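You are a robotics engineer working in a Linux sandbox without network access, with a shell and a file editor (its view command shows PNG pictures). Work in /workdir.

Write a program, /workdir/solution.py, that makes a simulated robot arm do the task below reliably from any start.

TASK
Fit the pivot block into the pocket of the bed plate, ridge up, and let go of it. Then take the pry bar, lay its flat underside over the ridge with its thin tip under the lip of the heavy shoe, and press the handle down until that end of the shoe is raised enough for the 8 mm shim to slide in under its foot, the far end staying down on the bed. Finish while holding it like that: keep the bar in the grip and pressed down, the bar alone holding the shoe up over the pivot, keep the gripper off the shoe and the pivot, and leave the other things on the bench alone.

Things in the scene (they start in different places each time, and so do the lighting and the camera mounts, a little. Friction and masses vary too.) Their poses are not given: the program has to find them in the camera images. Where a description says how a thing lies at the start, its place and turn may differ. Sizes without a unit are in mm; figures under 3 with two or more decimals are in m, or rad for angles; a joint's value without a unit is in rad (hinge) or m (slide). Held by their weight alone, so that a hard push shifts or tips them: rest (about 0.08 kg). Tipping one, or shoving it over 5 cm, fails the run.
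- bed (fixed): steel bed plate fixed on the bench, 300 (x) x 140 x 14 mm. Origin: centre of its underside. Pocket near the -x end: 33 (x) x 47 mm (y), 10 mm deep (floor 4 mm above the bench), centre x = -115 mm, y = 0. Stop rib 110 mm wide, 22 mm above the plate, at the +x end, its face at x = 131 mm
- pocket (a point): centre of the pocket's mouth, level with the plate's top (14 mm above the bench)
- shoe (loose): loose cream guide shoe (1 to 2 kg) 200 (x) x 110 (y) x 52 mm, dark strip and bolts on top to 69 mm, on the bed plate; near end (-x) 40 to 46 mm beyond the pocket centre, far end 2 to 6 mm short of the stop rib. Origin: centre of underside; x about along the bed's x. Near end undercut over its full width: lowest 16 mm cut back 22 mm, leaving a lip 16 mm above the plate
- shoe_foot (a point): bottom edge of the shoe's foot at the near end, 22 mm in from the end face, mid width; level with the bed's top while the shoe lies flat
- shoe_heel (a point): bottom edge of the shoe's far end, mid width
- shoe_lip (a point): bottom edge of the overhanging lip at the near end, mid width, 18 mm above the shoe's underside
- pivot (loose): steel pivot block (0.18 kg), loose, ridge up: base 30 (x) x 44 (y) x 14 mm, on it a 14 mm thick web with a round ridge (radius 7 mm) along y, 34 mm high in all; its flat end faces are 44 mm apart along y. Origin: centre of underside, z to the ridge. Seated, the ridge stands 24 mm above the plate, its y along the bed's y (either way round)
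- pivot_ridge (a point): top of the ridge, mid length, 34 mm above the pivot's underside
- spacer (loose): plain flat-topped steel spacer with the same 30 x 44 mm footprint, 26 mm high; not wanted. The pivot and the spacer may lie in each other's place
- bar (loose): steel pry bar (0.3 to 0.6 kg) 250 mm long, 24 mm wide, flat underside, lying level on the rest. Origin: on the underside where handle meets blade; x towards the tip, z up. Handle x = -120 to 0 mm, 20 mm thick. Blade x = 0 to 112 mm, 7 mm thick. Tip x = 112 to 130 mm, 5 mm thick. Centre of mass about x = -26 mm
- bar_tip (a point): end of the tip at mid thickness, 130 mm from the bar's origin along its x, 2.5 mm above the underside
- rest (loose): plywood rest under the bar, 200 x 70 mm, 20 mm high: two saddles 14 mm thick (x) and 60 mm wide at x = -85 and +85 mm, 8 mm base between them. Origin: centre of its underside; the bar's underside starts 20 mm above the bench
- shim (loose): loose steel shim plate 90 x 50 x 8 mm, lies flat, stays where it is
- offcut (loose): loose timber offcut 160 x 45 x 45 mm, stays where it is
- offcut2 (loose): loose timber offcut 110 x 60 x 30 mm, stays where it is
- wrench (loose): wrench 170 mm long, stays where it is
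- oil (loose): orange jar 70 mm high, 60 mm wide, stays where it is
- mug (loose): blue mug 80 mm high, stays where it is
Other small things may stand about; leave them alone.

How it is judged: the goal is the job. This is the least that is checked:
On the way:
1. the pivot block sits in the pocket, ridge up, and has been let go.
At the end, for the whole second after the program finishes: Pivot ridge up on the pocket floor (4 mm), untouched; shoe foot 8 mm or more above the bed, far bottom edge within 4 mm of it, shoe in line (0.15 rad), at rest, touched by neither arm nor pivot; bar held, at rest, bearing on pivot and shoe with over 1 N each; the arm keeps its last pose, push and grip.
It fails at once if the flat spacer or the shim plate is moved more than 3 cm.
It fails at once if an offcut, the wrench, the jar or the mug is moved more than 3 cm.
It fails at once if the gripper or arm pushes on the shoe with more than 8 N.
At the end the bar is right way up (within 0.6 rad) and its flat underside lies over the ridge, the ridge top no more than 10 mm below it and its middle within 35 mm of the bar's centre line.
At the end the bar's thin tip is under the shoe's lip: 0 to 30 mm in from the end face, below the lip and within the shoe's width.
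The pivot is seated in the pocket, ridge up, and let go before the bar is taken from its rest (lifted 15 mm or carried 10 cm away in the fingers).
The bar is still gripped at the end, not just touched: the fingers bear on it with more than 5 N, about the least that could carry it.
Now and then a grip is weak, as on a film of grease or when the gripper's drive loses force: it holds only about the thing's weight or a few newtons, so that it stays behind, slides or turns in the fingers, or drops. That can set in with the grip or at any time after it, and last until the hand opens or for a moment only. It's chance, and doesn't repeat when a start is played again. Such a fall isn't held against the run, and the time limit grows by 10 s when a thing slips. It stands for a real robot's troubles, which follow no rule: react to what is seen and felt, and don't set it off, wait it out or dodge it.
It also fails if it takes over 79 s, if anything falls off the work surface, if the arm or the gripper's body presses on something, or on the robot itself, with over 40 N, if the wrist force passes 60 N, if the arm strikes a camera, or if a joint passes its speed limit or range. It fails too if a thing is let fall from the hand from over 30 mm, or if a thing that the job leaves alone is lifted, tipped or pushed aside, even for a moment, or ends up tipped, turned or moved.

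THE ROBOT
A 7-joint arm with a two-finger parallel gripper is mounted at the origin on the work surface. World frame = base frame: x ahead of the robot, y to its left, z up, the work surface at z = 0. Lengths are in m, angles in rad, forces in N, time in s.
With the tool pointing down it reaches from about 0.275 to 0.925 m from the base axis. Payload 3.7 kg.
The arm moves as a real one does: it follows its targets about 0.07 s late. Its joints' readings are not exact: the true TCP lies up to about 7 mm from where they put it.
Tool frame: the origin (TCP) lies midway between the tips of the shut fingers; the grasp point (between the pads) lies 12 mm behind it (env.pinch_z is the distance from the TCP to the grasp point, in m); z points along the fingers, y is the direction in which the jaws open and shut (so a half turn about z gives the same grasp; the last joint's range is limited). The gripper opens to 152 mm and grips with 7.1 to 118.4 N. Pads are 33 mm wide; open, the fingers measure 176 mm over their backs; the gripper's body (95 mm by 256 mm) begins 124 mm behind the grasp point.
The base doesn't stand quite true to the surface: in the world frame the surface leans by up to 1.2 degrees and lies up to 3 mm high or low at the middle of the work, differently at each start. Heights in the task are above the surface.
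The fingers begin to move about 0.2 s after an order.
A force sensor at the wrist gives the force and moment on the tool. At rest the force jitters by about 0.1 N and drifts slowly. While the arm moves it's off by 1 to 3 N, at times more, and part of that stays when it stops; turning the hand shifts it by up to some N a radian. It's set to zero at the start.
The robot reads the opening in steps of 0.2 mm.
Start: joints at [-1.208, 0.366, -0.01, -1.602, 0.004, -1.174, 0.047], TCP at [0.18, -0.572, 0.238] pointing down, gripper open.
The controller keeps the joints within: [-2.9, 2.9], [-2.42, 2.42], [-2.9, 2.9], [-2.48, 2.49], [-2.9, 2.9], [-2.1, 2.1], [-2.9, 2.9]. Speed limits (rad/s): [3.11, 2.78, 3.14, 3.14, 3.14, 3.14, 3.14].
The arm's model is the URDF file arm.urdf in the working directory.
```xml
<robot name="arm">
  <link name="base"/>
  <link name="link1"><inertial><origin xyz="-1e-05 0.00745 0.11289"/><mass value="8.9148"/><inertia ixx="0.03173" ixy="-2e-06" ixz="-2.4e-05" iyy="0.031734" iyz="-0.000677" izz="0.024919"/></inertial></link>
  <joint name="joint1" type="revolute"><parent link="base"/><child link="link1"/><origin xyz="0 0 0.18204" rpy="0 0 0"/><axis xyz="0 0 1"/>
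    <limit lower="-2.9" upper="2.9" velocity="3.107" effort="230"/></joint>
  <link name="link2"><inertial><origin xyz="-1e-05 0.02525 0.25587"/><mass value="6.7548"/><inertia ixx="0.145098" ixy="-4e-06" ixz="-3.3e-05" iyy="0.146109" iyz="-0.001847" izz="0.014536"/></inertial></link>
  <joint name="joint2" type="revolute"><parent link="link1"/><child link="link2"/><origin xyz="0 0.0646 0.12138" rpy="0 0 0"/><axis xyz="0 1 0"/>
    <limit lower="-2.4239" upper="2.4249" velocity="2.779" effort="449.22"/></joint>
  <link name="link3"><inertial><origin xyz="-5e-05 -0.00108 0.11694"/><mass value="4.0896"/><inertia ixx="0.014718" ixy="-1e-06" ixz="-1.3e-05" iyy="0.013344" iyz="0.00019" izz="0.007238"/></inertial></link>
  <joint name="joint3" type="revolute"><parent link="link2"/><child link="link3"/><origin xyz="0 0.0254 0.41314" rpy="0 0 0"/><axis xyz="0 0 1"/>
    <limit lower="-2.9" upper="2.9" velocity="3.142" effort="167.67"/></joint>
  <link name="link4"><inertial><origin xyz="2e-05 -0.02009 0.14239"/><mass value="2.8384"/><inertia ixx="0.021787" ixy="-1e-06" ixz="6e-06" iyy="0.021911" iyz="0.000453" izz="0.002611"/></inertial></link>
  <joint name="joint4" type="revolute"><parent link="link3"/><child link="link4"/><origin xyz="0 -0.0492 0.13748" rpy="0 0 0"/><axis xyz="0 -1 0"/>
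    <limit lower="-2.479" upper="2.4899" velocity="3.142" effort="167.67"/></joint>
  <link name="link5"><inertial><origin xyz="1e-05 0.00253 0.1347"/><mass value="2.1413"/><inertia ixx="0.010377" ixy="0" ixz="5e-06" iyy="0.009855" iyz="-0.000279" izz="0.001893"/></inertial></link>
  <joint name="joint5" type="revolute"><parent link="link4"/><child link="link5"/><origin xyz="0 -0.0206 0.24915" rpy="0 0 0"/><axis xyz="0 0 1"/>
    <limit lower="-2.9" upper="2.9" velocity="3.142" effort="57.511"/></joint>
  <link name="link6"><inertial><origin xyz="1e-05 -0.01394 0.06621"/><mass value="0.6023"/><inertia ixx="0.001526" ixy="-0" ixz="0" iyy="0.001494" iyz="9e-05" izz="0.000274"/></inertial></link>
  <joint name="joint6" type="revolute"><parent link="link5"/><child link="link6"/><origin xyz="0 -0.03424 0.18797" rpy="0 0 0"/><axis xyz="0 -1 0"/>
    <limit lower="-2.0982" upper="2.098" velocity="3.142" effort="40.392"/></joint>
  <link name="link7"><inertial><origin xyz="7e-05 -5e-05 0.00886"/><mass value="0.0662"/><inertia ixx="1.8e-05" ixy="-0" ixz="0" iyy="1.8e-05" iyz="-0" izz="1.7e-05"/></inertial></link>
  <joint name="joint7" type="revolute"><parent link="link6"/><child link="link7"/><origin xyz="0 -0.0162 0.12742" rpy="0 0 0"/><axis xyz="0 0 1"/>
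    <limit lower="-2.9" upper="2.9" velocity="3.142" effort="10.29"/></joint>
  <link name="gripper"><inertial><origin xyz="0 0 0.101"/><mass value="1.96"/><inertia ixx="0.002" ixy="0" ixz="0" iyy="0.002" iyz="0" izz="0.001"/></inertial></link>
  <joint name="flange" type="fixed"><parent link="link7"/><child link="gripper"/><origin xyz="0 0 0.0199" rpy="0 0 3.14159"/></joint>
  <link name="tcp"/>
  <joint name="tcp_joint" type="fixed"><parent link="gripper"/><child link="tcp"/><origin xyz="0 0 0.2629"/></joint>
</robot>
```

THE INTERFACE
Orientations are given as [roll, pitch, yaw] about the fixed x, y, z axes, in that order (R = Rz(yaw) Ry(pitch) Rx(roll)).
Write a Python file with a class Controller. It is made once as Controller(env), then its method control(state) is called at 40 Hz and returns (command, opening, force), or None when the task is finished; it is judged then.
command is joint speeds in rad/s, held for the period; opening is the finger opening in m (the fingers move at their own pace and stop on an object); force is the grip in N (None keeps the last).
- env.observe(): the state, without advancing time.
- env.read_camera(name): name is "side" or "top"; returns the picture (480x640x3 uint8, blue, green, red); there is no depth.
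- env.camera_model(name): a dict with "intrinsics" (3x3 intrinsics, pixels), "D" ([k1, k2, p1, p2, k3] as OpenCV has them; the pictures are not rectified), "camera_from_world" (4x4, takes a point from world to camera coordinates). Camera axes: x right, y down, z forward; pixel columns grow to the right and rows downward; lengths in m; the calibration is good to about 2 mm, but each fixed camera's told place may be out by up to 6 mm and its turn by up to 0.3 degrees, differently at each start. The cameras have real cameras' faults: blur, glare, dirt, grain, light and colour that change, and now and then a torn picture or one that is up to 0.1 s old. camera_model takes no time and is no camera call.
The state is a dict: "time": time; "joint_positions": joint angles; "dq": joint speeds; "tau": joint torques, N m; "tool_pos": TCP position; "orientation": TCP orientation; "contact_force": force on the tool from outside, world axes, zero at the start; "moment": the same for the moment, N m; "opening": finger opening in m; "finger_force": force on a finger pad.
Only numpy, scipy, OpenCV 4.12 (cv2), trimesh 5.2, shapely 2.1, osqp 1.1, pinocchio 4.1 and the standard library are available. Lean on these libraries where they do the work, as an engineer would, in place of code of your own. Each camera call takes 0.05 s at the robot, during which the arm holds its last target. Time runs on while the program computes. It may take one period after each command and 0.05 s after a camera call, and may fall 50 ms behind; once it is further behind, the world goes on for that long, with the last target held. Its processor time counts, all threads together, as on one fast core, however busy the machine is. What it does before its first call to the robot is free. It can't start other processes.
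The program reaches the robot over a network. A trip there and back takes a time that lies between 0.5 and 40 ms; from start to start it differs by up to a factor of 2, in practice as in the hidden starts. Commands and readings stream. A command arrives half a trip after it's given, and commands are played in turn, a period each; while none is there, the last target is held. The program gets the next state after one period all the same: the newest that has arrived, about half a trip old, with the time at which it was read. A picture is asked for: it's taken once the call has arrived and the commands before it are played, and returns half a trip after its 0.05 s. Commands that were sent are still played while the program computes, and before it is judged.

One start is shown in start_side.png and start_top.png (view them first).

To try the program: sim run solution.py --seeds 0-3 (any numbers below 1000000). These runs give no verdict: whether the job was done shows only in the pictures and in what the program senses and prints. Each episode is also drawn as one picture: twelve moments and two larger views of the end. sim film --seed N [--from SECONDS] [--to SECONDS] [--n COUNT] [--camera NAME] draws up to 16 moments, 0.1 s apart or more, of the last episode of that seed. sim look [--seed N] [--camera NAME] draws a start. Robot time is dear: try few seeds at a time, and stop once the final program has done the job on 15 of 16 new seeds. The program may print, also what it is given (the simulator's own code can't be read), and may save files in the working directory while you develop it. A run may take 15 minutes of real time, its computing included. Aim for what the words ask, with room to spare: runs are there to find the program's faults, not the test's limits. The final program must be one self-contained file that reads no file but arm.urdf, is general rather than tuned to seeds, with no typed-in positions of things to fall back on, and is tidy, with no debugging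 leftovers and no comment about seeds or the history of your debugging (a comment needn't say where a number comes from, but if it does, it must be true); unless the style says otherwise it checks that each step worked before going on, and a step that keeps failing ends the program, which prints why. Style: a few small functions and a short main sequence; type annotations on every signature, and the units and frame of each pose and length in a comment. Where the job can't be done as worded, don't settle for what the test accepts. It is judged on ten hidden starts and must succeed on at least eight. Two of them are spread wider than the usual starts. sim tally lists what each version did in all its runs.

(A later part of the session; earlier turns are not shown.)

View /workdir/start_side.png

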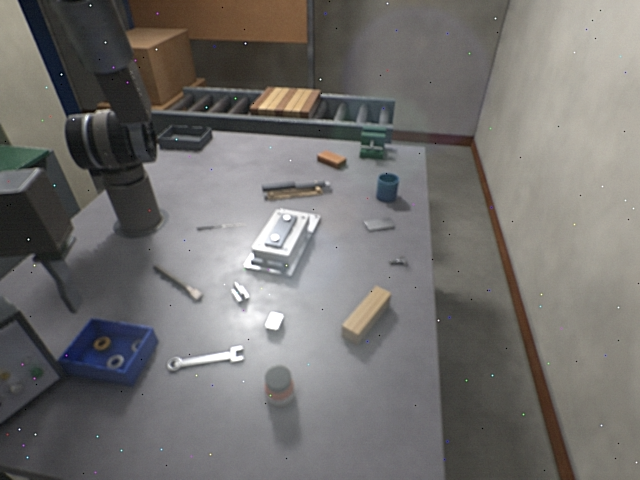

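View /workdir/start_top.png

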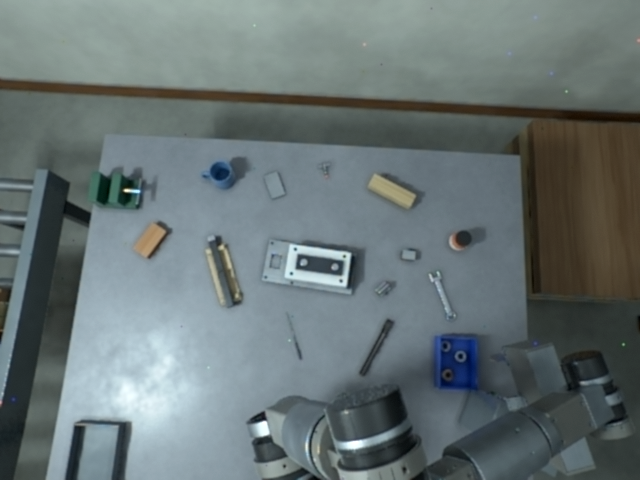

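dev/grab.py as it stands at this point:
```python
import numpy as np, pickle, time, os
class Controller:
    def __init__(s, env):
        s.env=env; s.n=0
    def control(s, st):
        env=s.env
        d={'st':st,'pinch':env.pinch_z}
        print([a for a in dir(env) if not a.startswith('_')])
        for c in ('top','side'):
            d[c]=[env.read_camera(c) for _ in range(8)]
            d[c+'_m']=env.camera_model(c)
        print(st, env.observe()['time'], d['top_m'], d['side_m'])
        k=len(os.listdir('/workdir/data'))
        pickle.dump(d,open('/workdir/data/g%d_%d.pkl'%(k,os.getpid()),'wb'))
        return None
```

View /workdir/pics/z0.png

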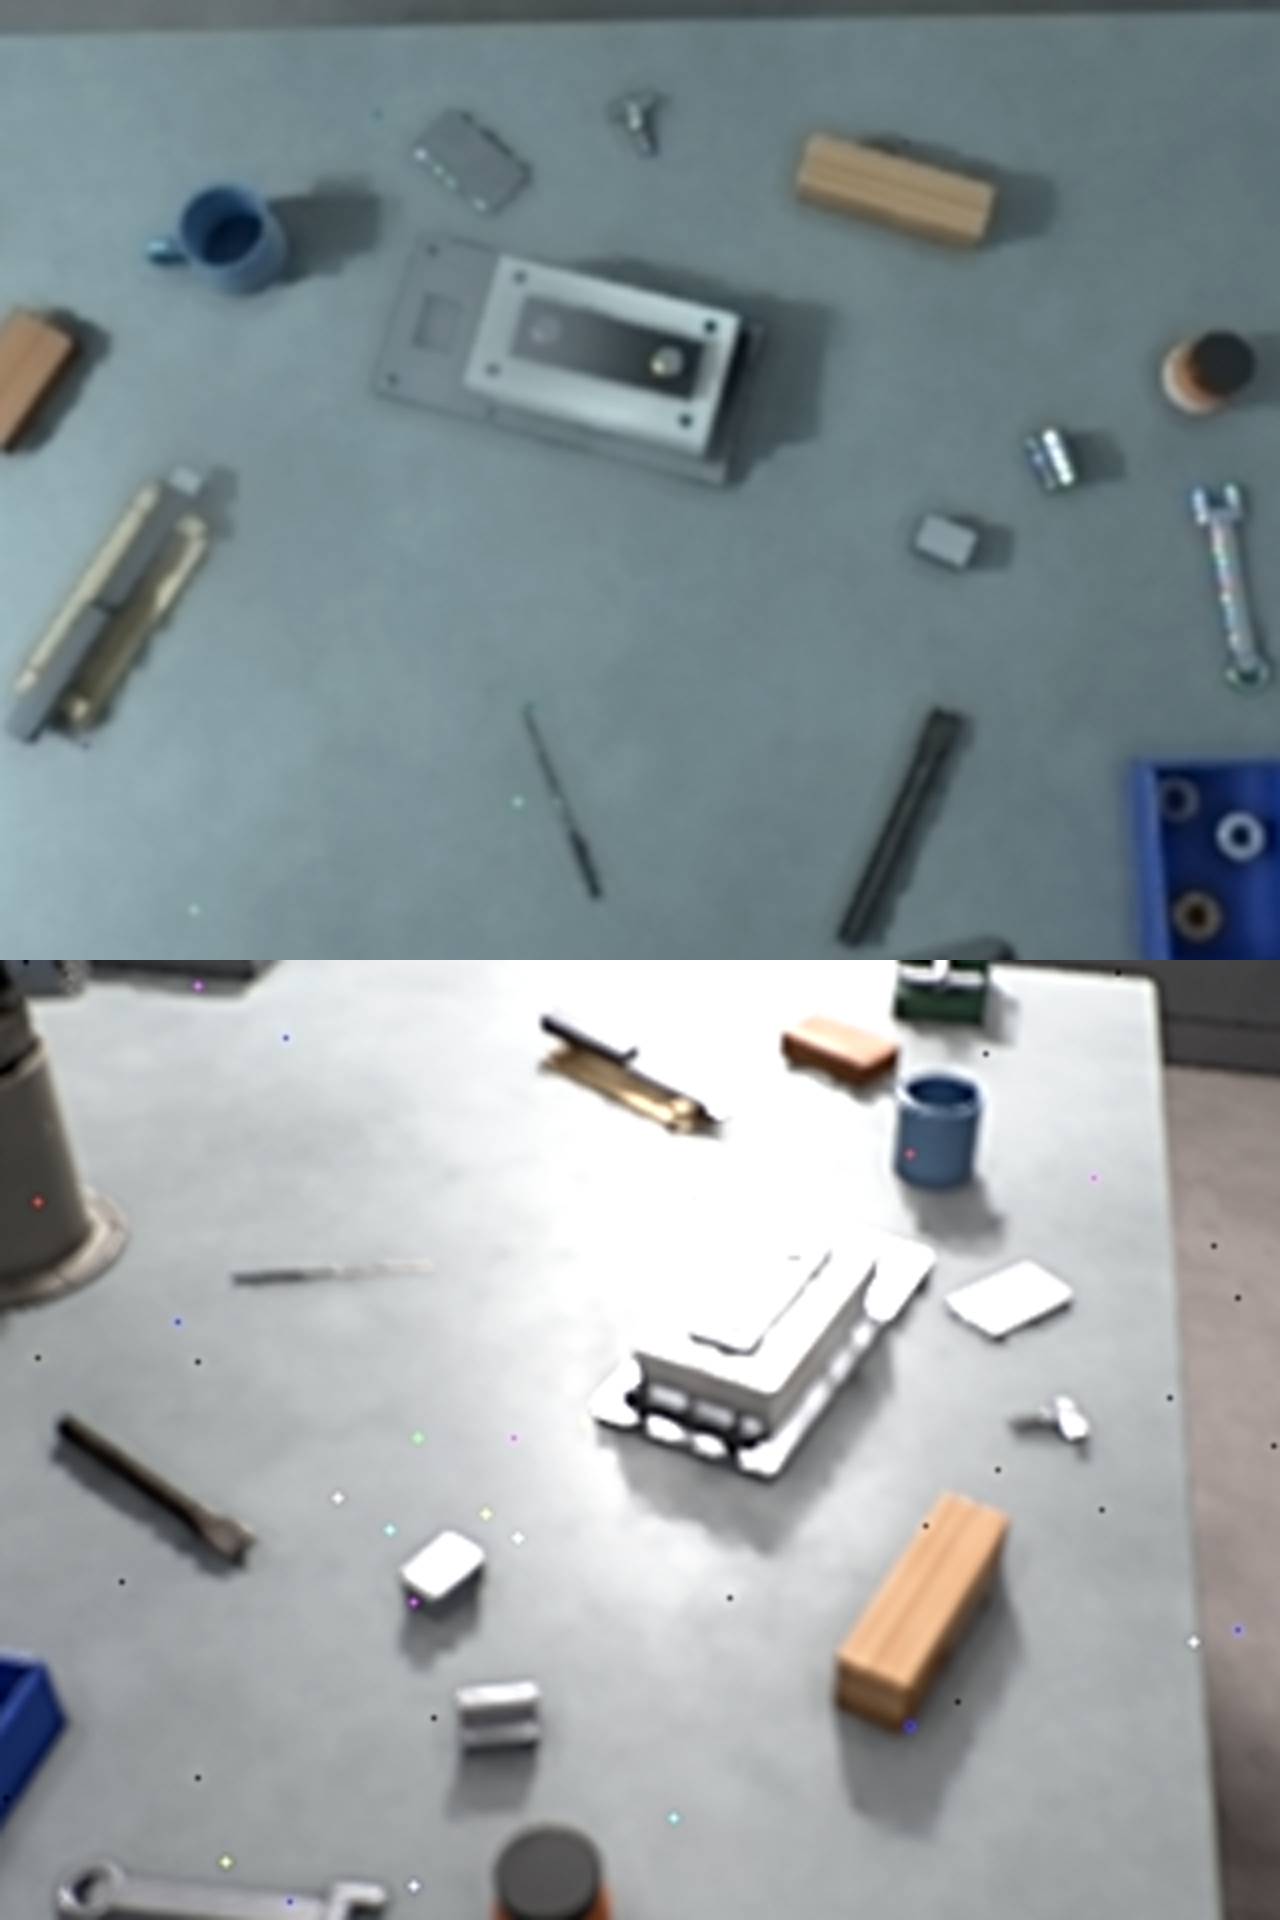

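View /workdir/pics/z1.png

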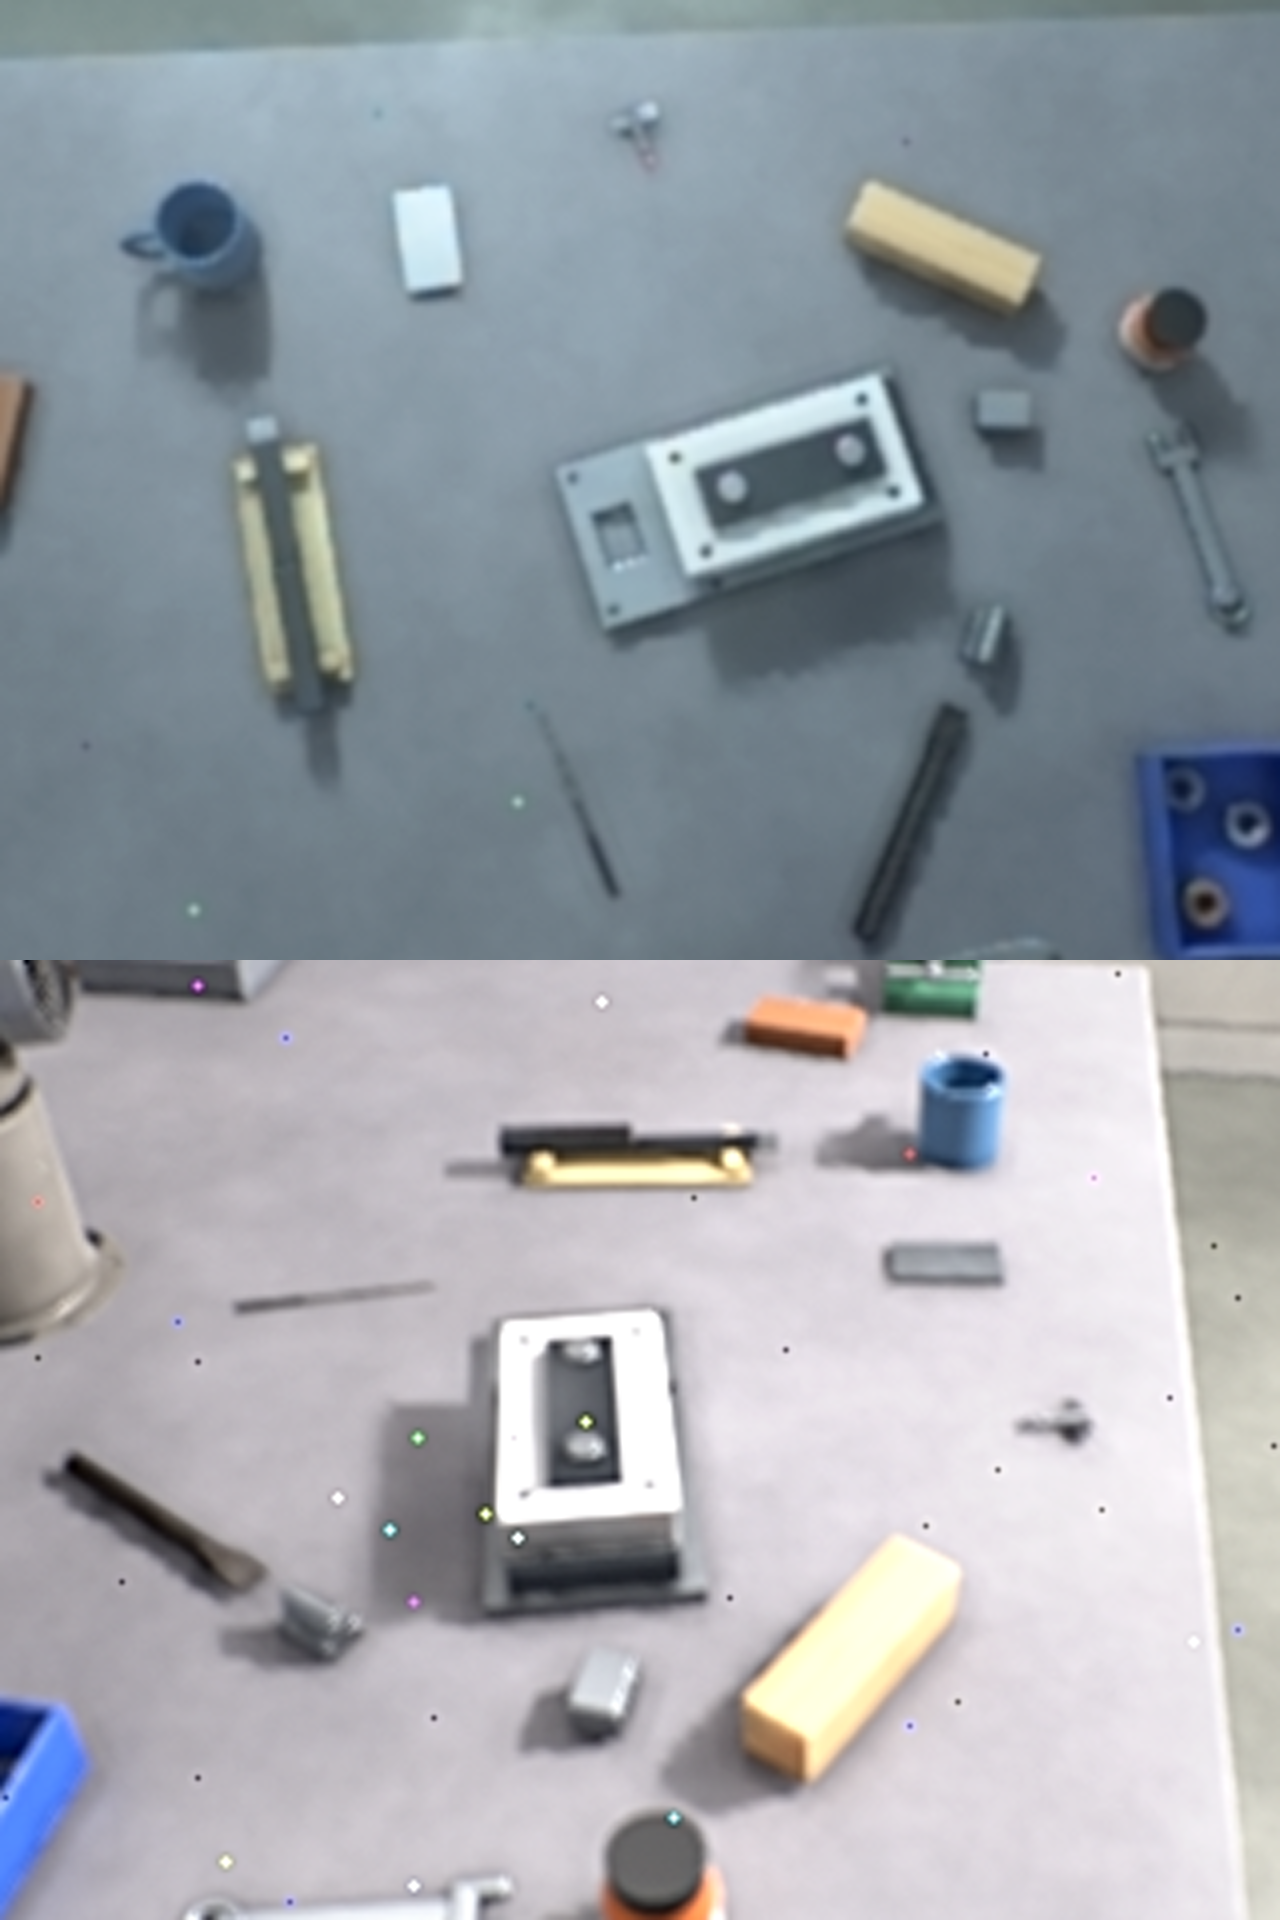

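```bash
cd /workdir; sed -i '/print(/d' dev/grab.py; sed -i "s/g%d_%d.pkl'%(k,os.getpid())/g%03d_%d.pkl'%(k,os.getpid())/" dev/grab.py; mv data/g0_952.pkl data/s000.pkl; mv data/g1_953.pkl data/s001.pkl
for s in $(seq 2 23); do sim run dev/grab.py --seeds $s >/dev/null; mv data/g*.pkl data/s$(printf %03d $s).pkl; done; ls data
cat > dev/v2.py <<'E'
import pickle,glob,cv2,numpy as np
T=[]
for i,f in enumerate(sorted(glob.glob('data/s*.pkl'))):
    d=pickle.load(open(f,'rb'))
    im=np.median(np.array(d['top']),0).astype(np.uint8)[130:400,120:540]
    im=cv2.resize(im,None,fx=1.5,fy=1.5,interpolation=cv2.INTER_CUBIC)
    cv2.putText(im,str(i),(5,25),0,1,(0,0,255),2);T.append(im)
for k in range(2):
    cv2.imwrite(f'pics/m{k}.png',np.vstack([np.hstack(T[k*12+r*3:k*12+r*3+3]) for r in range(4)]))
E
python3 dev/v2.py
```

View /workdir/pics/m0.png

View /workdir/pics/m1.png

```text
s000.pkl
s001.pkl
s002.pkl
s003.pkl
s004.pkl
s005.pkl
s006.pkl
s007.pkl
s008.pkl
s009.pkl
s010.pkl
s011.pkl
s012.pkl
s013.pkl
s014.pkl
s015.pkl
s016.pkl
s017.pkl
s018.pkl
s019.pkl
s020.pkl
s022.pkl
s023.pkl
mv: cannot stat 'data/g*.pkl': No such file or directory
Traceback (most recent call last):
  File "/workdir/dev/v2.py", line 9, in <module>
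    cv2.imwrite(f'pics/m{k}.png',np.vstack([np.hstack(T[k*12+r*3:k*12+r*3+3]) for r in range(4)]))
                                 ~~~~~~~~~^^^^^^^^^^^^^^^^^^^^^^^^^^^^^^^^^^^^^^^^^^^^^^^^^^^^^^^
ValueError: all the input array dimensions except for the concatenation axis must match exactly, but along dimension 1, the array at index 0 has size 1890 and the array at index 3 has size 1260
```

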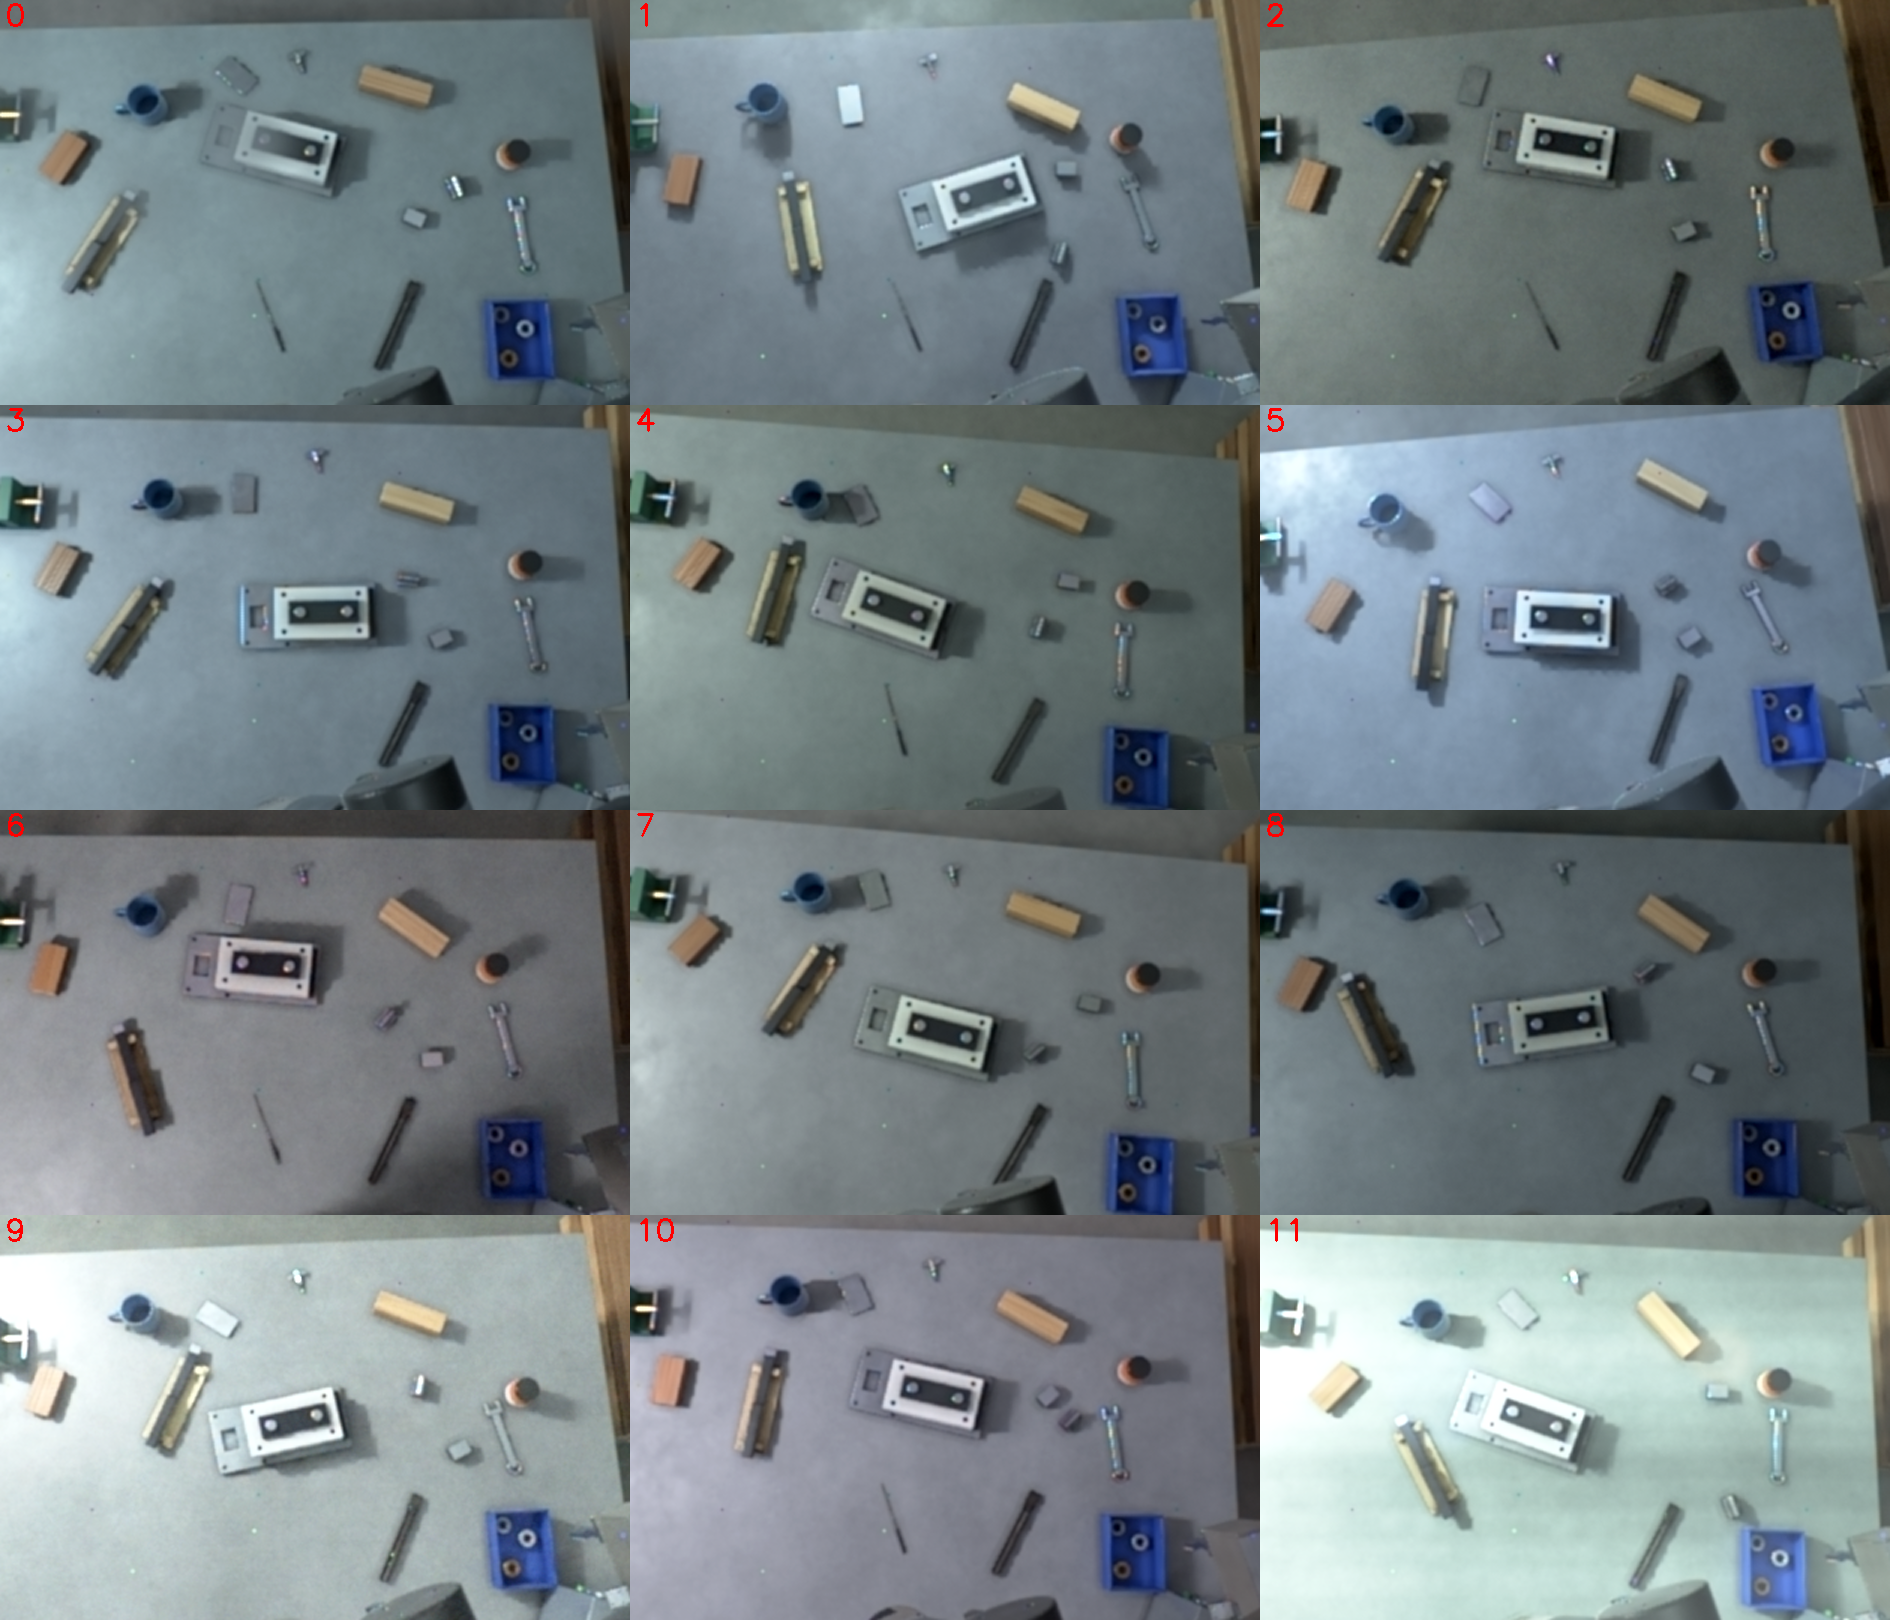

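```text
The path /workdir/pics/m1.png does not exist. Please provide a valid path.
```

```bash
cd /workdir; sim run dev/grab.py --seeds 21; mv data/g*.pkl data/s021.pkl; ls data | wc -l; python3 dev/v2.py
```

View /workdir/pics/m1.png

```text
seed 21: refused: no start without overlap in 40 draws; the last: the arm at home: finger and panel (panel_c0) overlap by 1.61 mm
0 of 1 succeeded; prints shown for 0 of 1 runs
23
mv: cannot stat 'data/g*.pkl': No such file or directory
Traceback (most recent call last):
  File "/workdir/dev/v2.py", line 9, in <module>
    cv2.imwrite(f'pics/m{k}.png',np.vstack([np.hstack(T[k*12+r*3:k*12+r*3+3]) for r in range(4)]))
                                 ~~~~~~~~~^^^^^^^^^^^^^^^^^^^^^^^^^^^^^^^^^^^^^^^^^^^^^^^^^^^^^^^
ValueError: all the input array dimensions except for the concatenation axis must match exactly, but along dimension 1, the array at index 0 has size 1890 and the array at index 3 has size 1260
```

```text
The path /workdir/pics/m1.png does not exist. Please provide a valid path.
```

```bash
cd /workdir; sim run dev/grab.py --seeds 24; mv data/g*.pkl data/s024.pkl; sed -i 's/str(i)/f[6:9]/' dev/v2.py; python3 dev/v2.py
```

View /workdir/pics/m1.png

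```text
seed 24: ran (2.13 s)
  peaks (forces smoothed over 0.04 s; joint_speed as a share of its limit): {'wrist_N': 0.03, 'joint_speed': 0.0}
1 run
```

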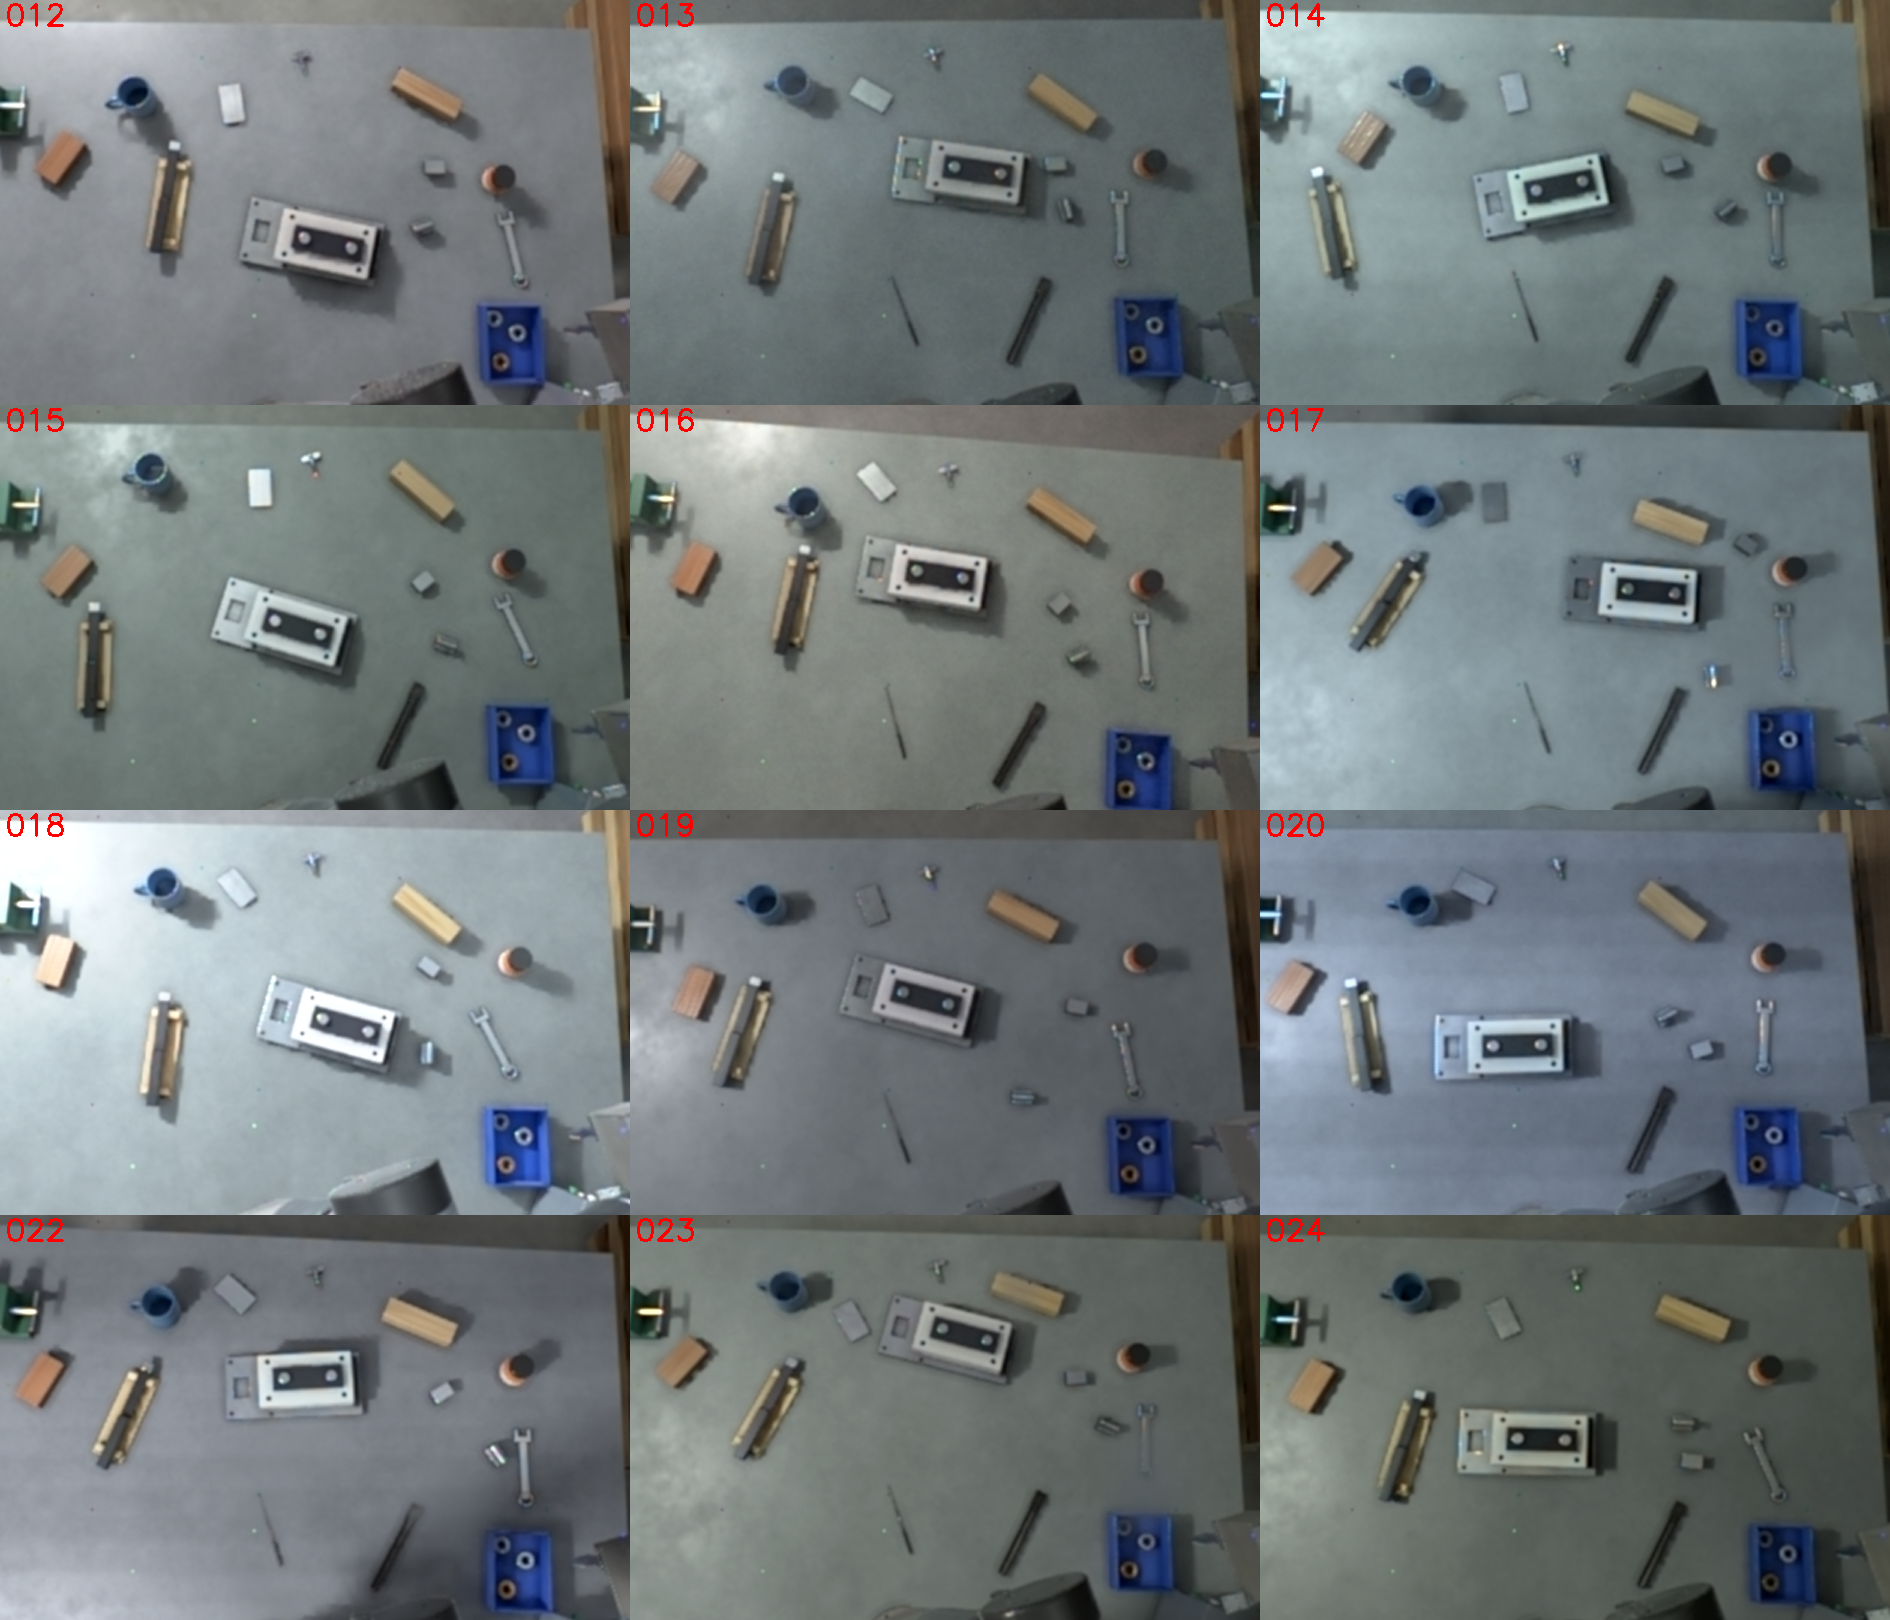

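```bash
cd /workdir; cat > dev/com.py <<'E'
import pickle,glob,cv2,numpy as np
# rough hand labels (montage pixels): pivot, spacer
LAB={0:((455,186),(414,217)),1:((1060,254),(1066,169)),2:((1669,168),(1685,231)),3:((408,578),(440,638)),4:((1039,626),(1069,581)),5:((1666,586),(1690,638)),
6:((387,1018),(432,1057)),7:((1036,1051),(1089,1003)),8:((1645,972),(1702,1073)),9:((419,1385),(459,1450)),10:((1070,1420),(1048,1395)),11:((1731,1505),(1717,1391)),
12:((423,227),(434,166)),13:((1066,209),(1056,164)),14:((1726,210),(1673,165)),15:((445,643),(424,582)),16:((1078,656),(1059,604)),17:((1712,675),(1746,544)),
18:((427,1052),(428,966)),19:((1022,1097),(1077,1006)),20:((1666,1017),(1702,1049)),22:((495,1454),(442,1391)),23:((1107,1425),(1075,1377)),24:((1683,1423),(1691,1461))}
def load(s): return pickle.load(open(f'/workdir/data/s{s:03d}.pkl','rb'))
def proj(m,P):
    T=m['camera_from_world'];return cv2.projectPoints(np.array(P,float).reshape(-1,3),cv2.Rodrigues(T[:3,:3])[0],T[:3,3],m['intrinsics'],m['D'])[0][:,0]
def back(m,uv,z):
    T=np.linalg.inv(m['camera_from_world']);r=T[:3,:3]@np.r_[cv2.undistortPoints(np.array([[uv]],float),m['intrinsics'],m['D'])[0,0],1]
    return T[:3,3]+r*(z-T[2,3])/r[2]
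def lab(s,d): return [back(d['top_m'],(120+(X%630)/1.5,130+(Y%405)/1.5),.022) for X,Y in LAB[s]]
E
cat > dev/v3.py <<'E'
from com import *
T=[]
for s in LAB:
    d=load(s);P=lab(s,d);row=[]
    print(s,np.round(P,3)[:,:2].ravel())
    for c in('top','side'):
        im=np.median(np.array(d[c]),0).astype(np.uint8)
        for p in P:
            u=proj(d[c+'_m'],p)[0];n=32 if c=='top' else 40
            x=cv2.getRectSubPix(im,(n,n),tuple(np.round(u)+.5))
            x=cv2.normalize(x,None,0,255,cv2.NORM_MINMAX)
            row.append(cv2.resize(x,(160,160),interpolation=cv2.INTER_CUBIC))
    r=np.hstack(row);cv2.putText(r,str(s),(5,25),0,.7,(0,0,255),2);T.append(r)
cv2.imwrite('pics/a.png',np.vstack([np.hstack(T[i:i+3]) for i in range(0,24,3)]))
E
python3 dev/v3.py
```

View /workdir/pics/a.png

```text
0 [ 0.55  -0.39   0.484 -0.296]
1 [ 0.393 -0.311  0.581 -0.339]
2 [ 0.58  -0.292  0.436 -0.31 ]
3 [ 0.571 -0.267  0.439 -0.335]
4 [ 0.498 -0.283  0.605 -0.346]
5 [ 0.536 -0.277  0.417 -0.315]
6 [ 0.516 -0.246  0.431 -0.344]
7 [ 0.456 -0.271  0.573 -0.381]
8 [ 0.616 -0.248  0.395 -0.373]
9 [ 0.591 -0.31   0.441 -0.388]
10 [ 0.5   -0.368  0.556 -0.319]
11 [ 0.34  -0.414  0.592 -0.383]
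12 [ 0.466 -0.317  0.603 -0.347]
13 [ 0.498 -0.338  0.6   -0.32 ]
14 [ 0.491 -0.415  0.589 -0.298]
15 [ 0.43  -0.344  0.565 -0.301]
16 [ 0.448 -0.374  0.56  -0.328]
17 [ 0.365 -0.351  0.655 -0.433]
18 [ 0.416 -0.308  0.608 -0.313]
19 [ 0.347 -0.247  0.545 -0.373]
20 [ 0.497 -0.298  0.426 -0.377]
22 [ 0.457 -0.46   0.59  -0.344]
23 [ 0.49  -0.445  0.599 -0.376]
24 [ 0.509 -0.288  0.426 -0.304]
```

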